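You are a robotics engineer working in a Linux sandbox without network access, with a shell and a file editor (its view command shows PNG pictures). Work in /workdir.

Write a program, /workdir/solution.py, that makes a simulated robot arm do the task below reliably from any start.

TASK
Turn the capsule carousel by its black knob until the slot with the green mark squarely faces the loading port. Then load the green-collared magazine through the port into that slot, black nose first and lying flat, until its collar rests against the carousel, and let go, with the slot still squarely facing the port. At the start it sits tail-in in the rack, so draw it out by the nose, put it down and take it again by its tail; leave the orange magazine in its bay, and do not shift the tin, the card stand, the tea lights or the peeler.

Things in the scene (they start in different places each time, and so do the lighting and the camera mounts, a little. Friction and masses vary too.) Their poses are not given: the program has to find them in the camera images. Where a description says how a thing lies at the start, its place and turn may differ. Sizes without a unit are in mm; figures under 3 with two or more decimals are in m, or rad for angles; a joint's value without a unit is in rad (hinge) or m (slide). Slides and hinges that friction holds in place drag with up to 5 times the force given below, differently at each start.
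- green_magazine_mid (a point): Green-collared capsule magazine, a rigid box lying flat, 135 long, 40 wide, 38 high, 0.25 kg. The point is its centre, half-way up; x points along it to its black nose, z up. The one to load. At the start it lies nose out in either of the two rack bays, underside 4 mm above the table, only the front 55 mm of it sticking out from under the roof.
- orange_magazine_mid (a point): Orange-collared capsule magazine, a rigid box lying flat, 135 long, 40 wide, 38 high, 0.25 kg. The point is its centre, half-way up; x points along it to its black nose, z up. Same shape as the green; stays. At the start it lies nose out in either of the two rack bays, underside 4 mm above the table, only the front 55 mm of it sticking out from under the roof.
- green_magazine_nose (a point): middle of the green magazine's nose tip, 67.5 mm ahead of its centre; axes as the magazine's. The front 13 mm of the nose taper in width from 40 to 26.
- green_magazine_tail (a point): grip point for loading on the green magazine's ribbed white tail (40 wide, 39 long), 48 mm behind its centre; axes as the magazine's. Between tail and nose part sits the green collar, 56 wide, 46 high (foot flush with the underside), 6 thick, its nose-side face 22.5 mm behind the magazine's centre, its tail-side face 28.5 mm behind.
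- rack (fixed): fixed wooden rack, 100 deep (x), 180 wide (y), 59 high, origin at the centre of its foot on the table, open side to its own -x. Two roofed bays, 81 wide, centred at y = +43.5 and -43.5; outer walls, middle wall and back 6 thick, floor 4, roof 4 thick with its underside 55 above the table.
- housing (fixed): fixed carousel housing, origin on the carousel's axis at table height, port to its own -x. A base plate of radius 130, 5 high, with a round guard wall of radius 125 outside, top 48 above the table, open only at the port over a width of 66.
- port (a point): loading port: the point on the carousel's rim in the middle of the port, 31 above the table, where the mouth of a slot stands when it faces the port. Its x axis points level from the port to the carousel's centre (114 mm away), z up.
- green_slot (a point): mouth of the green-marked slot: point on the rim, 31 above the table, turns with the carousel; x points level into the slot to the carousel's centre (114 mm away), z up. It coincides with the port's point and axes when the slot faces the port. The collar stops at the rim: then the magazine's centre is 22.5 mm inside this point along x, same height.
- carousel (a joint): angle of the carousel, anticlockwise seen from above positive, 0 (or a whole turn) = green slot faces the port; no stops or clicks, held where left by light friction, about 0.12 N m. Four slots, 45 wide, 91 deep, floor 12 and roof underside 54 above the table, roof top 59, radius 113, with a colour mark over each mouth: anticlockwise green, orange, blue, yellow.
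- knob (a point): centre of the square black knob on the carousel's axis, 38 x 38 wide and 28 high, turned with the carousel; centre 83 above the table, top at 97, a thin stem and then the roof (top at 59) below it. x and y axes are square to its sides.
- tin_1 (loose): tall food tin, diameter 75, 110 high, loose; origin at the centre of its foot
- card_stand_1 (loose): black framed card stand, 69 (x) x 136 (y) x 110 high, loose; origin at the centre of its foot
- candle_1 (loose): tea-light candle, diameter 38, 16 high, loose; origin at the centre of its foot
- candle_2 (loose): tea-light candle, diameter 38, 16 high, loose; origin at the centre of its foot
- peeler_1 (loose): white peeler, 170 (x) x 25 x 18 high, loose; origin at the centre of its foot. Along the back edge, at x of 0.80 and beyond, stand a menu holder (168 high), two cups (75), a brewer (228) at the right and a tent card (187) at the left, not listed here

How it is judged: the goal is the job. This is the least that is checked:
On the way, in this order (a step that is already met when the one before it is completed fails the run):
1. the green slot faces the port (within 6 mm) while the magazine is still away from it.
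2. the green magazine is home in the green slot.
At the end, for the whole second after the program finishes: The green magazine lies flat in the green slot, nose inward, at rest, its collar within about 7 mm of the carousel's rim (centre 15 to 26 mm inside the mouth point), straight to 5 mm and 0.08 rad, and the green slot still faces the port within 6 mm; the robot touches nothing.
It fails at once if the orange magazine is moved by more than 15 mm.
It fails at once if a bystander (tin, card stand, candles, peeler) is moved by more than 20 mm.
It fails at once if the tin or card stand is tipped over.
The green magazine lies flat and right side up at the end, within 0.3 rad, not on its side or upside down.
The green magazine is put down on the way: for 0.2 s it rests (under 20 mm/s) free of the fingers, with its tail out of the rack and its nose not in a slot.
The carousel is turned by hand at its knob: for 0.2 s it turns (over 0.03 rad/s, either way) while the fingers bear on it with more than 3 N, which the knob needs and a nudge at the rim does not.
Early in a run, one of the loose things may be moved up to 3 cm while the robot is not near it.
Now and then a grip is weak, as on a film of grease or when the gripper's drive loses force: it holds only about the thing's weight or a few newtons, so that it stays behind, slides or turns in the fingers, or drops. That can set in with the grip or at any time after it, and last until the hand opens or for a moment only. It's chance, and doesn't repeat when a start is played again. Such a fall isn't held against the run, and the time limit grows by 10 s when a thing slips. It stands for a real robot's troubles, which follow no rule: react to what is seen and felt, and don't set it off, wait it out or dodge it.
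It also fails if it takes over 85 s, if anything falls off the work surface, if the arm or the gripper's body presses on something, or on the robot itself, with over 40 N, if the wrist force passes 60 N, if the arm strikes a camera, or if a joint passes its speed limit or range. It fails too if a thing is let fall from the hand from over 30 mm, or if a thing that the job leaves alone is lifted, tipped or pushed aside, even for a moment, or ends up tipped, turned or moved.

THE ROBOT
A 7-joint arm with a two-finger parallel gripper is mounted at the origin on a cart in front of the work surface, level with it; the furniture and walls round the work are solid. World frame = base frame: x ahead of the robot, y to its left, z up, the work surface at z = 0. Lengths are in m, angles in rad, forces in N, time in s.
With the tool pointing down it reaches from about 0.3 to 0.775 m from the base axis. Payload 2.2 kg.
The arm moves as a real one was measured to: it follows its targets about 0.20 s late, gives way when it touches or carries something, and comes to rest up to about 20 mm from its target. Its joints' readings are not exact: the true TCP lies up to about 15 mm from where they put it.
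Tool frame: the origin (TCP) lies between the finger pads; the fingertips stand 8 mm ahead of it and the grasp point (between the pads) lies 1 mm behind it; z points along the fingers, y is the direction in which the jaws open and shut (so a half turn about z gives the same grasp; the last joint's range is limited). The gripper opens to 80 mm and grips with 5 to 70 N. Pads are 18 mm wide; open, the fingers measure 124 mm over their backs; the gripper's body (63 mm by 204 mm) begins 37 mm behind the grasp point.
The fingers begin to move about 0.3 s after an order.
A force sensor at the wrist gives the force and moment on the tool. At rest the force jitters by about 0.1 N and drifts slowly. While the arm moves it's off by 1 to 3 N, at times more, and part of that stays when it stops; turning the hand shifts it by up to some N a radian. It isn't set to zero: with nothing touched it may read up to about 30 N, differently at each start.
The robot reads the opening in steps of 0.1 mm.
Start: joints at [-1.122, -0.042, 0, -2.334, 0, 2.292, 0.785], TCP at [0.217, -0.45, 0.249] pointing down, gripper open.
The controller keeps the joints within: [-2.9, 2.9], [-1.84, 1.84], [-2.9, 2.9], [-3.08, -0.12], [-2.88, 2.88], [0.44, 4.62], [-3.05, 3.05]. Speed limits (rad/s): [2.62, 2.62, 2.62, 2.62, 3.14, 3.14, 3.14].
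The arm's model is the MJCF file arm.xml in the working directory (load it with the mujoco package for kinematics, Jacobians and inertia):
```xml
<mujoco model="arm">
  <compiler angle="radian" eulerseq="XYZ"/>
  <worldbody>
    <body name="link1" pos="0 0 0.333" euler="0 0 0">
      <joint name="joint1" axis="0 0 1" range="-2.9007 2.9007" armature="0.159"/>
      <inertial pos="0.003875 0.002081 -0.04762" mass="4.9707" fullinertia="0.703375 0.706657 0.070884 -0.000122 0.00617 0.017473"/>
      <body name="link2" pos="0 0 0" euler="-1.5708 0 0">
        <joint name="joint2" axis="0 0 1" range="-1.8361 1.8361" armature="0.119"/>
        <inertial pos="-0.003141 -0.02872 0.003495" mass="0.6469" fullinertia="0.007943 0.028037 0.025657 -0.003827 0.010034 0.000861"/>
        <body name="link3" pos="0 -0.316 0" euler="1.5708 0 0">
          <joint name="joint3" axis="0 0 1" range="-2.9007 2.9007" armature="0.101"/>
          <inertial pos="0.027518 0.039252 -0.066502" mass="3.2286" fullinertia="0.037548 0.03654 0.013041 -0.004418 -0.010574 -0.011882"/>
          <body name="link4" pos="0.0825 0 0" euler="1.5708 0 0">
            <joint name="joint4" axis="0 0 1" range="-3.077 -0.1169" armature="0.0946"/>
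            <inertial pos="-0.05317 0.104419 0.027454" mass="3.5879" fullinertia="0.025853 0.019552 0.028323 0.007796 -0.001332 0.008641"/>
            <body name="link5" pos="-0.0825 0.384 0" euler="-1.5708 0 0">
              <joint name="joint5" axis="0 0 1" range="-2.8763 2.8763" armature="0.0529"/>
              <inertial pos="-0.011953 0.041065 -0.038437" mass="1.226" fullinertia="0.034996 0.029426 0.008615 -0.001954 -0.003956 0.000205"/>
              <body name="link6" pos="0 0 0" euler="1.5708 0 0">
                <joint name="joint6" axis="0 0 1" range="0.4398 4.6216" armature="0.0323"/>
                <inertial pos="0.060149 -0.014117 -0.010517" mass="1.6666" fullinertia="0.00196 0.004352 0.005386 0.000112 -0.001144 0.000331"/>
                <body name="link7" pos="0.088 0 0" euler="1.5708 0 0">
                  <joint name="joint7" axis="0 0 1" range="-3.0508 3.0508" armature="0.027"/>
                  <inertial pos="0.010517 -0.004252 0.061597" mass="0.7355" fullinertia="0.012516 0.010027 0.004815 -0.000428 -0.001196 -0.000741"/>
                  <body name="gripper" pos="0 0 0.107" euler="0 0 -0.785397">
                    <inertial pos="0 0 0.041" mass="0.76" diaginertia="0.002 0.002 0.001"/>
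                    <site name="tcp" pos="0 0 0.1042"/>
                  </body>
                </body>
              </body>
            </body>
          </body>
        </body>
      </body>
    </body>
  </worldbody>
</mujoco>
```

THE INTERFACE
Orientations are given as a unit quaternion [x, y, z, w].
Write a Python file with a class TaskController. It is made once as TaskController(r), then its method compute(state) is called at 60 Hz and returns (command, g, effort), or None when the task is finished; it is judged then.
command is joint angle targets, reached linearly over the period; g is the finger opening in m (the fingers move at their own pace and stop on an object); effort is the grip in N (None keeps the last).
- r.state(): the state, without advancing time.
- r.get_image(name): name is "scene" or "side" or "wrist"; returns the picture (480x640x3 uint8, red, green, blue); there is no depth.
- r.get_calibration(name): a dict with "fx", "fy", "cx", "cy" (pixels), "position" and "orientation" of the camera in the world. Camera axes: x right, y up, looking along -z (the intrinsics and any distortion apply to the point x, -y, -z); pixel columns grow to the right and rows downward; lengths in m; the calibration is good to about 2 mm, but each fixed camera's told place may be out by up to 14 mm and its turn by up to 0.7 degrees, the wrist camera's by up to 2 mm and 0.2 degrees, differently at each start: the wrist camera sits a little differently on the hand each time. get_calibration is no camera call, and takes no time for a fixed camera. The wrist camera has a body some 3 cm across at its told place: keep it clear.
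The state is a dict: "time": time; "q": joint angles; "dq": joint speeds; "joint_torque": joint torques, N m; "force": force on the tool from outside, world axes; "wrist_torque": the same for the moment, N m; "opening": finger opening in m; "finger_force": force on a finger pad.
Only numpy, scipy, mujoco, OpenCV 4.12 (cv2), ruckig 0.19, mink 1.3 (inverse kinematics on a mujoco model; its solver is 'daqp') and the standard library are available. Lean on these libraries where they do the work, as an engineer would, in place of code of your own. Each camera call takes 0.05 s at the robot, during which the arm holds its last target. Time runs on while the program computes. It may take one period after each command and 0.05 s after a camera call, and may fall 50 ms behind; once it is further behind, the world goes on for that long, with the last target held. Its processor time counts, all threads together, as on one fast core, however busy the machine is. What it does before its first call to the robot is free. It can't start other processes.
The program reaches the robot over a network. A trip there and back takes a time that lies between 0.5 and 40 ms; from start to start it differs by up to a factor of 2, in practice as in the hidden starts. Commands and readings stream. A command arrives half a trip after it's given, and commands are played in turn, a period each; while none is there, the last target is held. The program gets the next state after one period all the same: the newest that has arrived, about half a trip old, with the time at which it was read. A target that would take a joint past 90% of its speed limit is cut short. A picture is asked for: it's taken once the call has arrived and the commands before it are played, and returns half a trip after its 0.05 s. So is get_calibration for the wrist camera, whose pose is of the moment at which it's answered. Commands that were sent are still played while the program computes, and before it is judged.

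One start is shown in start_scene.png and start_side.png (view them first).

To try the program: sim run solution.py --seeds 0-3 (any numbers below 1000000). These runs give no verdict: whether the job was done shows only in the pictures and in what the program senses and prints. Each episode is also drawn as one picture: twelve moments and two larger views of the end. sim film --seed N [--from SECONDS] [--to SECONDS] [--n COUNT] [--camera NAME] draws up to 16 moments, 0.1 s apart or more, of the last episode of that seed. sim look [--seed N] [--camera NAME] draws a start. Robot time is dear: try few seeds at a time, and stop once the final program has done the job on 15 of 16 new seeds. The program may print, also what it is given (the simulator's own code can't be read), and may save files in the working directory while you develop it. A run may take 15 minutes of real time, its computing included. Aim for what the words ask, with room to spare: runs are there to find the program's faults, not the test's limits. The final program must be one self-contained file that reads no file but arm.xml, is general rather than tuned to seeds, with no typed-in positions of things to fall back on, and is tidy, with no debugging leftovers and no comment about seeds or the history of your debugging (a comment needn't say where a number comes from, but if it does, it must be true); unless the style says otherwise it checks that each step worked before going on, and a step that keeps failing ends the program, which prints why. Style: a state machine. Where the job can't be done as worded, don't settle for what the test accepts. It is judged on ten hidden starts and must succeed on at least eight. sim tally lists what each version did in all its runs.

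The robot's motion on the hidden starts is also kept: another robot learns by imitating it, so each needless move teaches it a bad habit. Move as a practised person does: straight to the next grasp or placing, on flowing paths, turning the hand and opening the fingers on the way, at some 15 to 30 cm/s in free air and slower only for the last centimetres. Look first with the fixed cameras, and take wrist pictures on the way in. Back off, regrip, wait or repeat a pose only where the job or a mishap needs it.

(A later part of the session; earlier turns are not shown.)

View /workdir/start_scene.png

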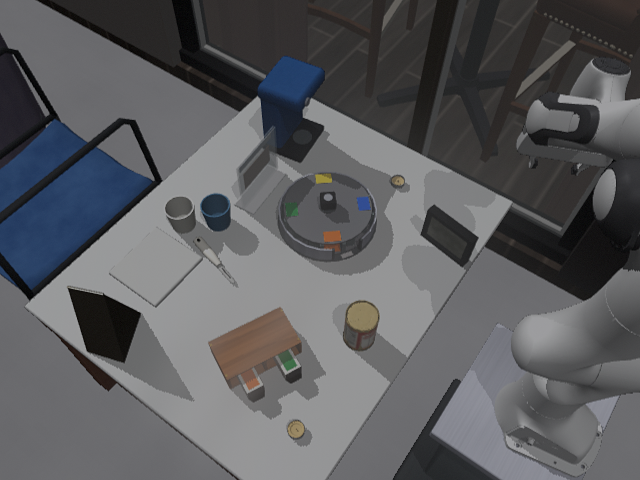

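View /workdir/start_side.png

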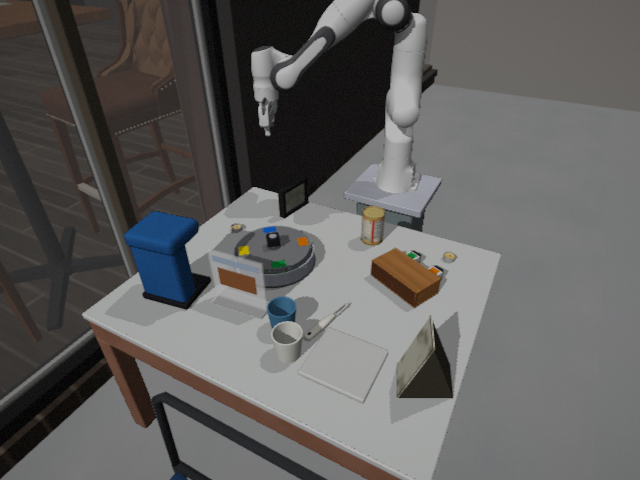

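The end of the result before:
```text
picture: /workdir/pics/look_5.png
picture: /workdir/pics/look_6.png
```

```bash
cd /workdir; cat dev/probe.py; sim run dev/probe.py --seeds 301 | tail -2; cd dev; python sv.py | tail -1 | cut -c1-60; python tp.py "[64,3,44,57,35,53]"; python - <<'E'
import pickle
L=pickle.load(open('/workdir/data/layouts.pkl','rb'))
for n in (64,3,44,57,35,53): print(n,L[n]['axis'],L[n]['port'],L[n]['by'])
E
```

View /workdir/pics/z.png

```text
import numpy as np, pickle, time, os
class TaskController:
    def __init__(s,r):
        d={}
        for n in ("scene","side","wrist"):
            d[n]=(r.get_image(n),r.get_calibration(n))
        d['state']=r.state()
        pickle.dump(d,open("/workdir/data/p_%d.pkl"%(time.time()*1000),"wb"))
    def compute(s,st): return None
  peaks (forces smoothed over 0.04 s; joint_speed as a share of its limit): {'wrist_N': 0.07, 'joint_speed': 0.0}
1 run
86 0.027848090999999187 [(64, 'p'), (65, 'data/r_7349.pkl'),
64 rest -0.54 card stand (-0.25, 0.025) (-0.38, -0.25, 0.0) | carry 0.36 card stand 0.00 z 0.072 pitch [-0.018  0.021]  t 0.25 1.06 FAIL
3 rest -1.50 card stand (0.0, 0.0) (-0.0, 0.0, 0.0) | carry -1.27 card stand 0.00 z 0.117 pitch [-0.006  0.011]  t 0.25 0.96 FAIL
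44 rest 0.05 card stand (0.0, 0.0) (-0.0, 0.0, 0.0) | carry 0.05 card stand 0.00 z 0.064 pitch [-0.     0.016]  t 0.25 1.30 
57 rest 0.22 card stand (0.0, 0.0) (-0.0, 0.0, 0.0) | carry 0.22 card stand 0.00 z 0.062 pitch [-0.027  0.003]  t 0.25 1.08 
35 rest -1.88 tin (0.0, 0.0) (-0.0, 0.0, 0.0) | carry -1.81 tin 0.00 z 0.285 pitch [-0.262  0.025]  t 0.22 0.67 FAIL
53 rest -1.16 tin (0.8, -0.025) (-0.2, 0.0, 0.06) | carry -0.77 tin 0.00 z 0.135 pitch [-0.027  0.037]  t 0.20 0.86 FAIL
64 [ 0.63654623 -0.28274671] 2.6912006862759057 {'tin': [array([0.41093333, 0.09973333])], 'tea light': [array([0.336, 0.378]), array([ 0.44733333, -0.22533333])], 'card stand': [array([ 0.34651415, -0.28744189,  2.07228615])]}
3 [ 0.5658765  -0.24328553] 2.0500855272862 {'tin': [array([0.356, 0.098])], 'tea light': [array([0.344 , 0.3275]), array([ 0.51133333, -0.41066667])], 'card stand': [array([ 0.40640096, -0.10578877,  1.85375066])]}
44 [ 0.64580355 -0.17924881] 2.7246205477430503 {'tin': [array([0.42431579, 0.10831579])], 'tea light': [array([ 0.51066667, -0.35133333]), array([0.33766667, 0.30233333])], 'card stand': [array([ 0.42470191, -0.27174823,  2.57838049])]}
57 [ 0.67026155 -0.19313594] 2.574098890420823 {'tin': [array([0.41009524, 0.13761905])], 'tea light': [array([0.3764, 0.3072]), array([ 0.499, -0.349])], 'card stand': [array([ 0.42211763, -0.24448057,  2.54982171])]}
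35 [ 0.52932853 -0.04716465] 2.543672540021295 {'tin': [array([0.40386667, 0.1208    ])], 'tea light': [array([0.347, 0.341]), array([ 0.56533333, -0.36933333])], 'card stand': [array([ 0.41010087, -0.23420239,  1.10493167])]}
53 [ 0.61851509 -0.03575958] 2.7052396299146495 {'tin': [array([0.391     , 0.10955556])], 'tea light': [array([ 0.553, -0.393]), array([0.317, 0.363])], 'card stand': [array([ 0.39748478, -0.25519268,  1.79881042])]}
```

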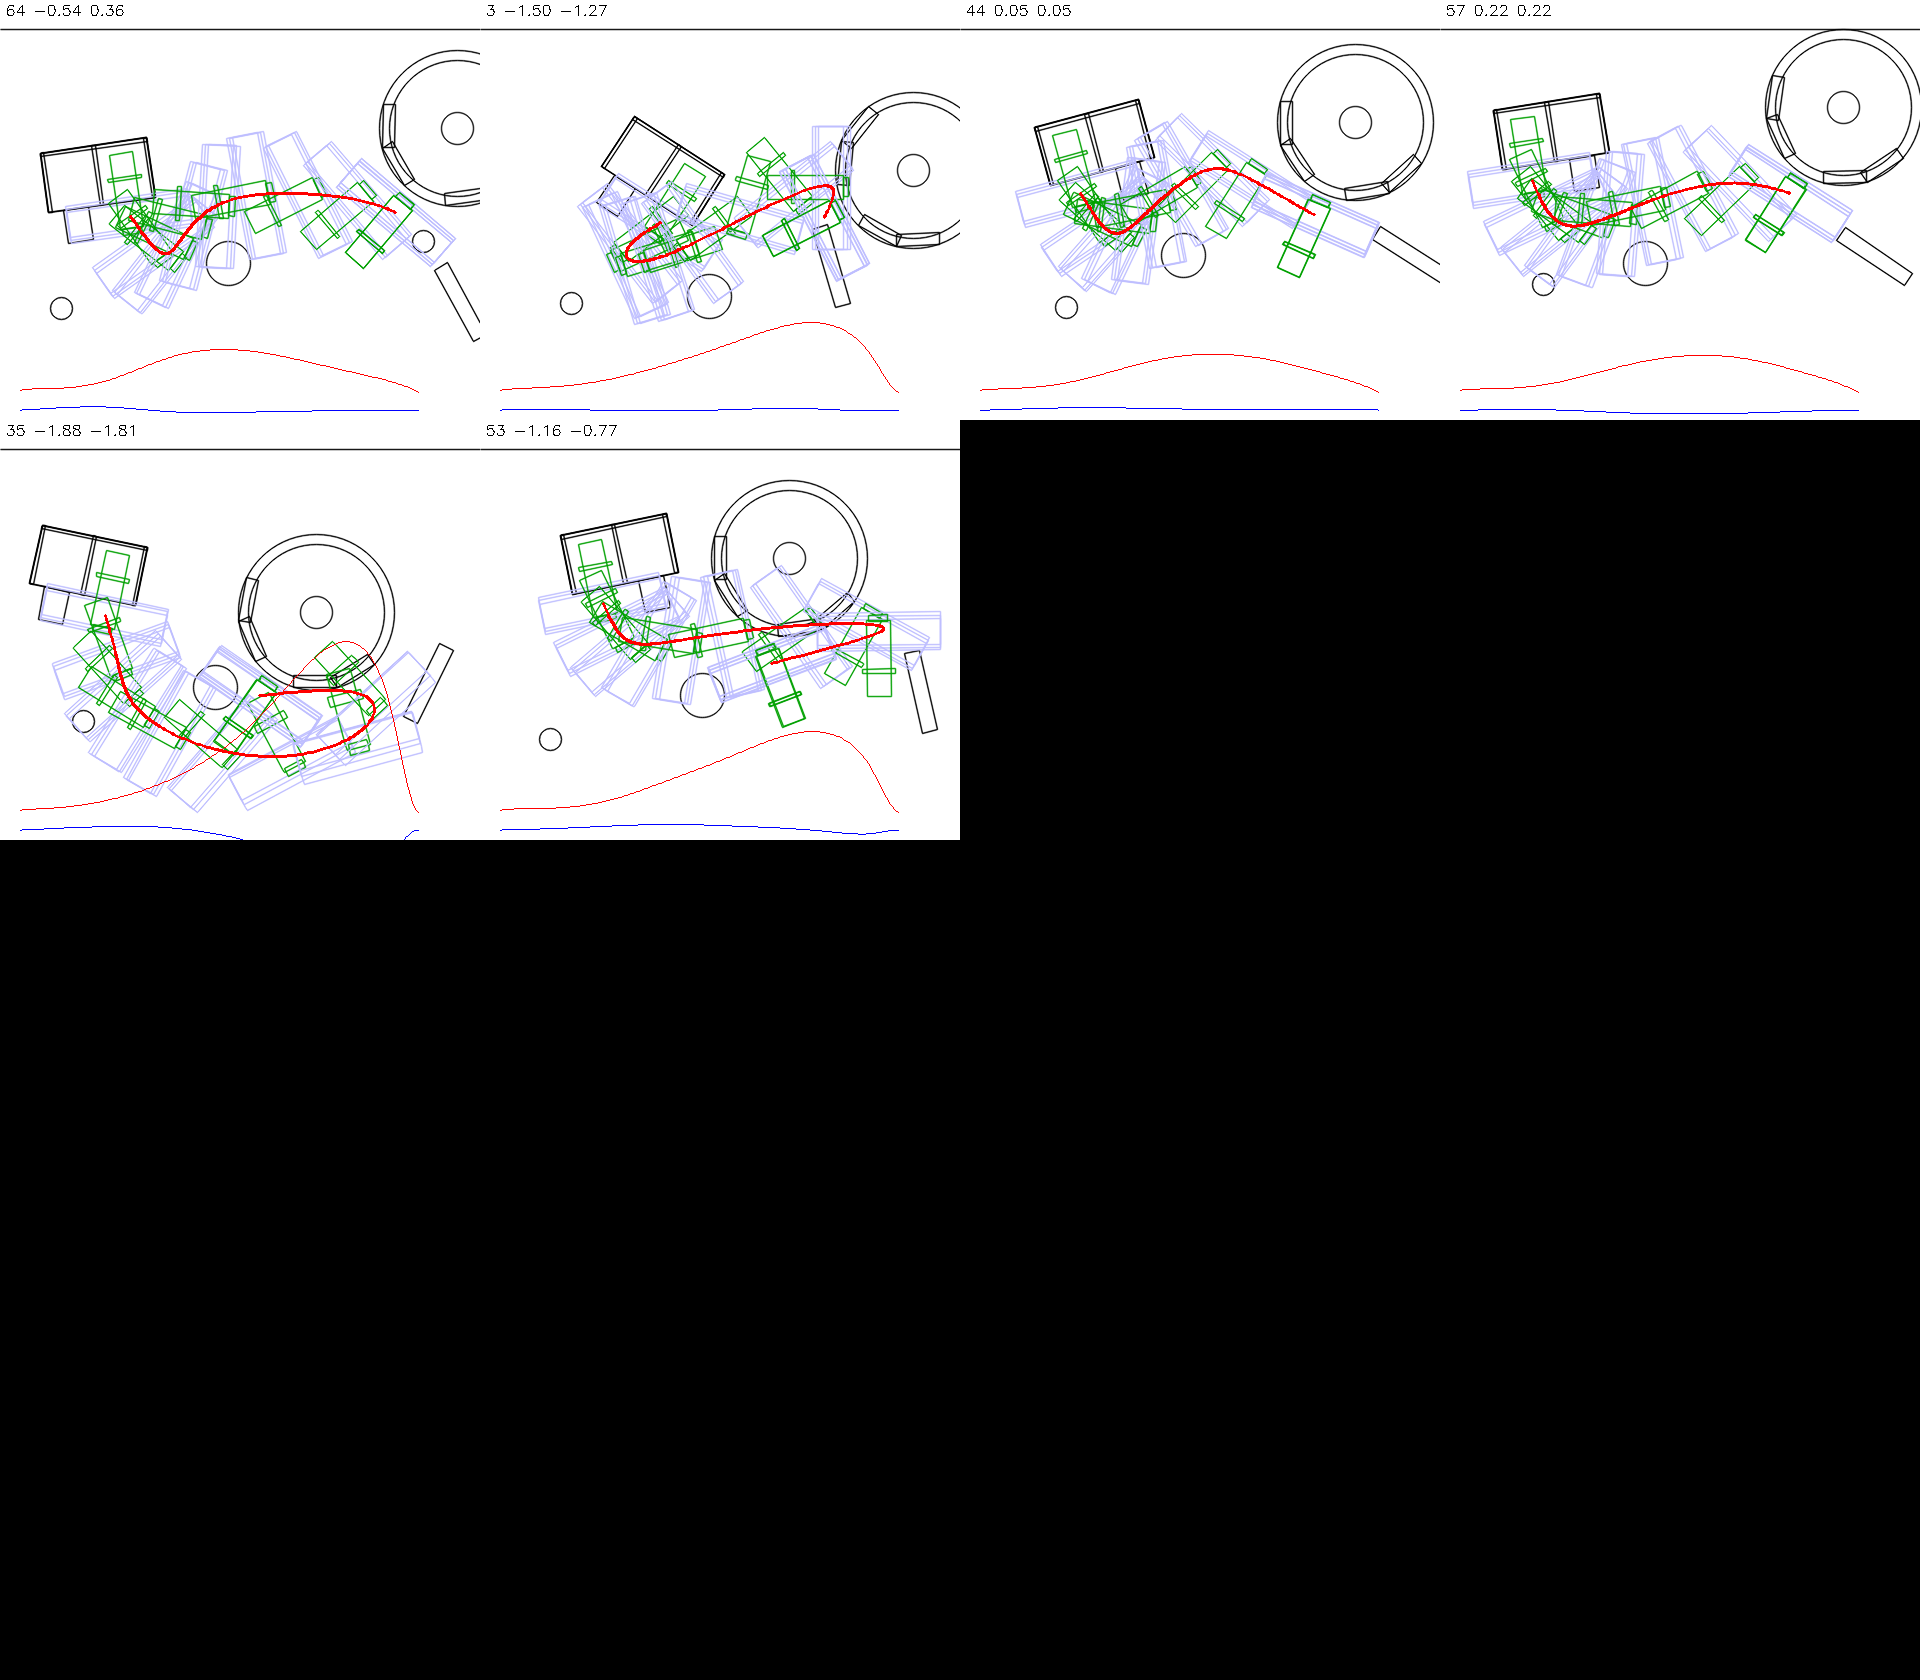

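```bash
cd /workdir; sim run solution.py --seeds 304-309 | grep -v -e survey -e 'printed' ; sim tally | tail -1
```

```text
seed 304: ran (26.14 s)
  peaks (forces smoothed over 0.04 s; joint_speed as a share of its limit): {'wrist_N': 9.79, 'joint_speed': 0.47}
      0.1 s  take_knob
      3.7 s  turn_knob
      6.1 s  the green slot is -0.7 mm from the port
      6.7 s  take_nose
      7.9 s  the green slot is -0.1 mm from the port
     10.7 s  carry
     16.0 s  find_magazine
     16.0 s  take_tail
     17.9 s  load
     18.2 s  the magazine has slipped in the fingers
     19.9 s  find_magazine
     20.0 s  take_tail
     20.6 s  load
     23.6 s  look_over
     24.8 s  the collar is 1.2 mm from the rim
     24.8 s  the green slot is -0.9 mm from the port
     24.8 s  done
seed 305: ran (26.47 s)
  peaks (forces smoothed over 0.04 s; joint_speed as a share of its limit): {'wrist_N': 7.07, 'joint_speed': 0.57}
      0.1 s  take_knob
      4.0 s  turn_knob
      6.0 s  the green slot is -0.4 mm from the port
      6.5 s  take_nose
      7.6 s  the green slot is -0.3 mm from the port
     10.0 s  carry
     14.3 s  find_magazine
     14.4 s  take_tail
     15.8 s  load
     16.1 s  the magazine has slipped in the fingers
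     17.7 s  find_magazine
     17.8 s  take_tail
     18.4 s  load
     18.6 s  the magazine has slipped in the fingers
     20.2 s  find_magazine
     20.3 s  take_tail
     21.0 s  load
     23.9 s  look_over
     25.2 s  the collar is 1.0 mm from the rim
     25.2 s  the green slot is +0.1 mm from the port
     25.2 s  done
seed 306: ran (23.95 s)
  peaks (forces smoothed over 0.04 s; joint_speed as a share of its limit): {'wrist_N': 6.95, 'joint_speed': 0.79}
      0.1 s  take_knob
      3.5 s  turn_knob
      5.4 s  the green slot is +1.2 mm from the port
      6.0 s  take_nose
      7.0 s  the green slot is +1.2 mm from the port
      9.6 s  carry
      9.8 s  the magazine has slipped or caught
     11.1 s  find_magazine
     11.2 s  look_over
     12.4 s  take_nose
     15.3 s  carry
     20.6 s  find_magazine
     20.6 s  look_over
     21.9 s  the green slot is +1.3 mm from the port
     21.9 s  take_tail
     21.9 s  take_nose
     22.4 s  gave up: the tin leaves no room to draw the magazine out
seed 307: ran (22.52 s)
  peaks (forces smoothed over 0.04 s; joint_speed as a share of its limit): {'wrist_N': 7.54, 'joint_speed': 0.58}
      0.1 s  take_knob
      3.7 s  turn_knob
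      6.2 s  the green slot is -1.1 mm from the port
      6.8 s  take_nose
      7.9 s  the green slot is -0.6 mm from the port
     10.7 s  carry
     14.9 s  find_magazine
     15.0 s  take_tail
     16.8 s  load
     19.8 s  look_over
     21.2 s  the collar is 1.0 mm from the rim
     21.2 s  the green slot is -1.4 mm from the port
     21.2 s  done
seed 308: ran (27.11 s)
  peaks (forces smoothed over 0.04 s; joint_speed as a share of its limit): {'wrist_N': 9.7, 'joint_speed': 0.47}
      0.1 s  take_knob
      4.2 s  turn_knob
      6.7 s  the green slot is -2.0 mm from the port
      7.3 s  take_nose
      8.3 s  the green slot is -1.7 mm from the port
     10.8 s  carry
     12.9 s  the magazine has slipped or caught
     14.9 s  find_magazine
     15.0 s  take_tail
     16.6 s  load
     16.8 s  the magazine has slipped in the fingers
     18.4 s  find_magazine
     18.5 s  take_tail
     19.1 s  load
     24.6 s  look_over
     25.8 s  the collar is 1.9 mm from the rim
     25.8 s  the green slot is -2.4 mm from the port
     25.8 s  done
seed 309: ran (23.24 s)
  peaks (forces smoothed over 0.04 s; joint_speed as a share of its limit): {'wrist_N': 10.2, 'joint_speed': 0.51}
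      0.1 s  take_knob
      3.4 s  turn_knob
      5.9 s  the green slot is -0.7 mm from the port
      6.5 s  take_nose
      7.5 s  the green slot is -0.3 mm from the port
     11.2 s  carry
     15.8 s  find_magazine
     15.9 s  take_tail
     17.7 s  load
     20.7 s  look_over
     21.9 s  the collar is 1.1 mm from the rim
     21.9 s  the green slot is -0.4 mm from the port
     21.9 s  done
seed 304 drawn, picture: /workdir/pics/film_102_304.png
seed 305 drawn, picture: /workdir/pics/film_102_305.png
seed 306 drawn, picture: /workdir/pics/film_102_306.png
seed 307 drawn, picture: /workdir/pics/film_102_307.png
seed 308 drawn, picture: /workdir/pics/film_102_308.png
seed 309 drawn, picture: /workdir/pics/film_102_309.png
6 run
version 13, solution.py as it stands: 10 runs, on seeds 300-309; peak wrist force 12 N, highest fall 23 mm, largest shift of a thing to be left alone 2 mm
```

View /workdir/pics/film_102_306.png

```bash
cd /workdir; sim film --seed 306 --from 9 --to 22.5 --n 16 --camera wrist;  sim film --seed 308 --from 11.8 --to 15 --n 16 --camera side
```

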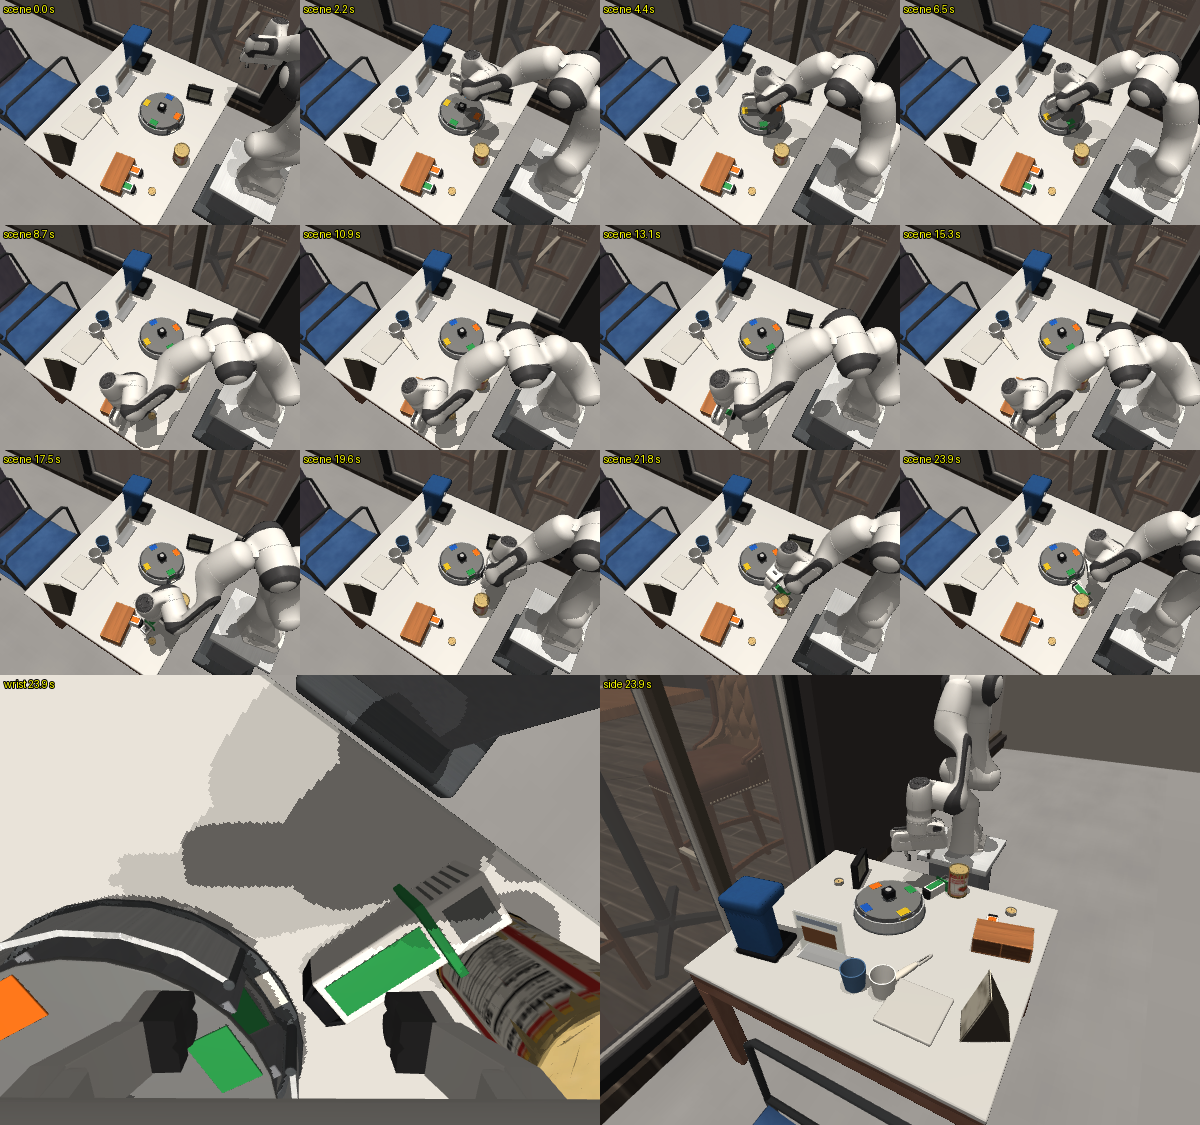

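```text
picture: /workdir/pics/part_1_306.png
picture: /workdir/pics/part_2_308.png
```

View /workdir/pics/part_1_306.png

View /workdir/pics/part_2_308.png

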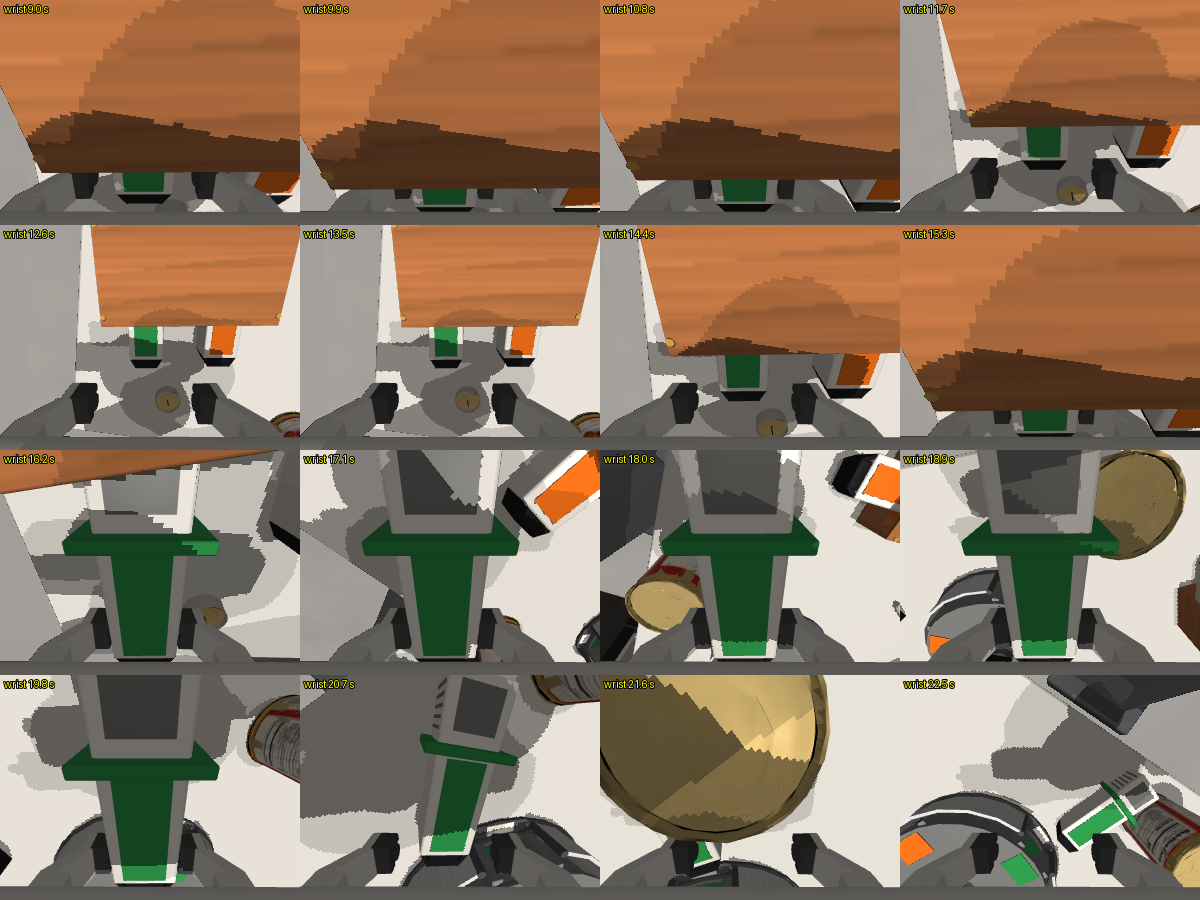

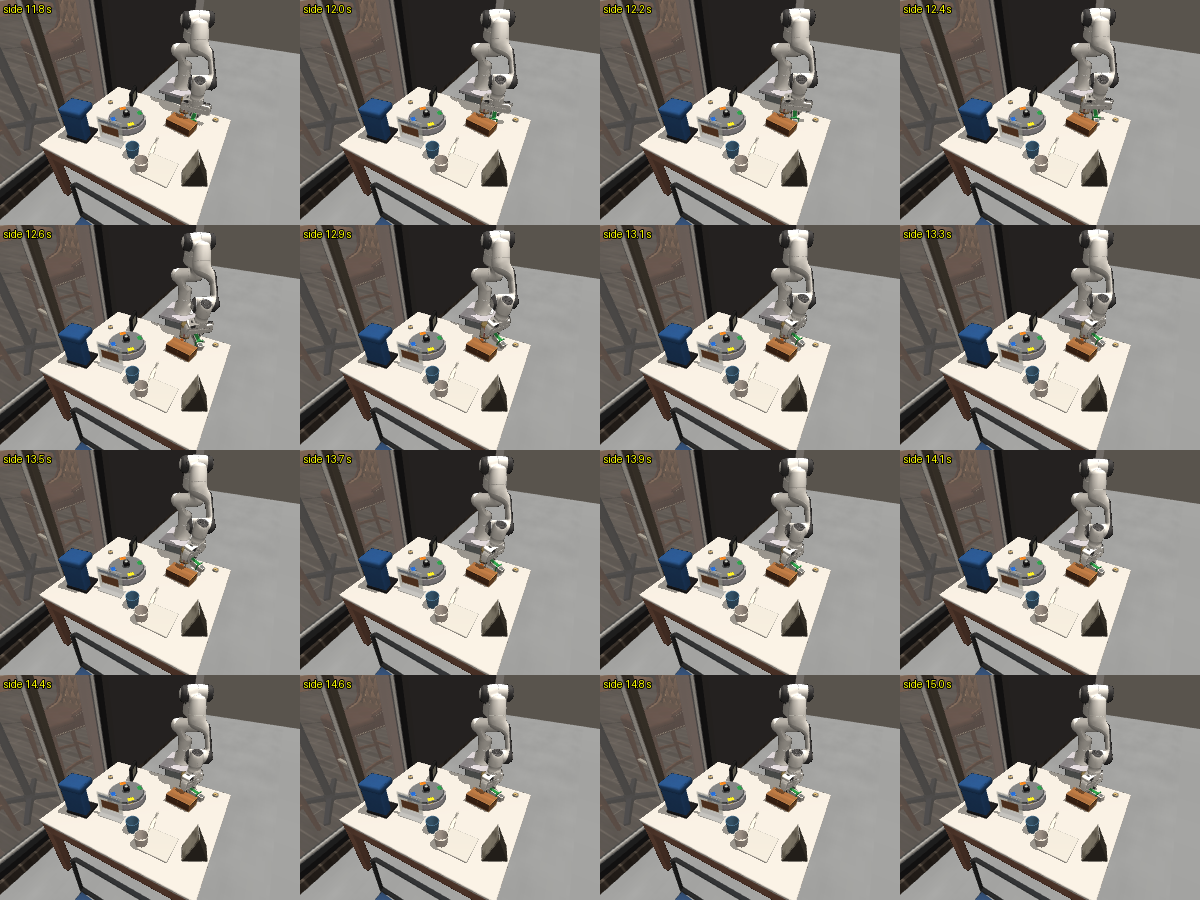

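```bash
cd /workdir; sim film --seed 306 --from 19.2 --to 21.0 --n 12 --camera side; sim run dev/probe.py --seeds 306 | tail -1; cd dev; python sv.py | tail -1 | cut -c1-70
cat > jl.py <<'E'
exec(open('tp.py').read().split('def draw')[0])
lo,hi=arm.model.jnt_range.T
def qs(poses,q):
    out=[]
    for p in poses:
        for _ in range(3): q=arm.solve(p[:3],attitudes(p)*(1,-1,-1),q)
        out.append(q)
    return np.array(out)
def one(n):
    l=L[n]; B=Belief(arm,{k:d[k][1] for k in ('scene','side','wrist')},d['state']['q'])
    for k in('axis','port','rack'): B.reset(k,l[k])
    P,R=B.pose('rack'); bay=np.sign(((l['mag'][:3]-P)@R)[1]); W=world_solids(B,l['by'],bay); p=run(plan_job(W,B,l['mag'][:5]))
    if p.grip is None: return '%d %s %s'%(n,p.obstacle,p.slide)
    path=curve(*p.route)[::4]; q0=np.array(d['state']['q']); q=qs(np.linspace(hand_pose(*arm.pose(q0)),path[0],20),q0)[-1]; Q=qs(path,q)
    rest=resting_place(B,*p.place); c=run(choose_loading(W,B,rest)); way=np.vstack([way_to_port(B,hand_on(rest,c[3]),c[3],c[4],c[5],12),hand_on(in_port(B,.046),c[3])]); Q2=qs(np.vstack([np.linspace(path[-1],way[0],5),way]),Q[-1])
    m=[np.minimum(x-lo,hi-x).min(0) for x in (Q,Q2)]
    return '%d carry j%d %.2f load j%d %.2f  %s %s r %.3f %s'%(n,m[0].argmin()+1,m[0].min(),m[1].argmin()+1,m[1].min(),p.grip,p.place,np.hypot(*path[-1,:2]),'LOW' if min(m[0].min(),m[1].min())<.25 else '')
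from multiprocessing import Pool
with Pool(4) as p_: print('\n'.join(p_.map(one,eval(sys.argv[1]))))
E
python jl.py "range(len(L))" | grep -E -e LOW -e None -e '^65 '
```

```text
picture: /workdir/pics/part_3_306.png
1 run
87 0.027100920999998834 [(64, 'p'), (65, 'p'), (66, 'data/r_7349.pkl')
3 the card stand leaves no room to bring the magazine into the port None
14 None (-1, np.float64(0.12000000000000002))
35 the tin leaves no room to bring the magazine into the port None
45 carry j7 0.22 load j7 0.22  (0.038, 0.01, 0.0) (0.8, -0.025) r 0.492 LOW
53 the tin leaves no room to bring the magazine into the port None
64 the card stand leaves no room to bring the magazine into the port None
65 carry j7 -1.23 load j7 -93.34  (0.032, 0.012, 0.2) (1.1, -0.025) r 0.382 LOW
79 None (-1, np.float64(0.14))
83 None (-1, np.float64(0.14))
```

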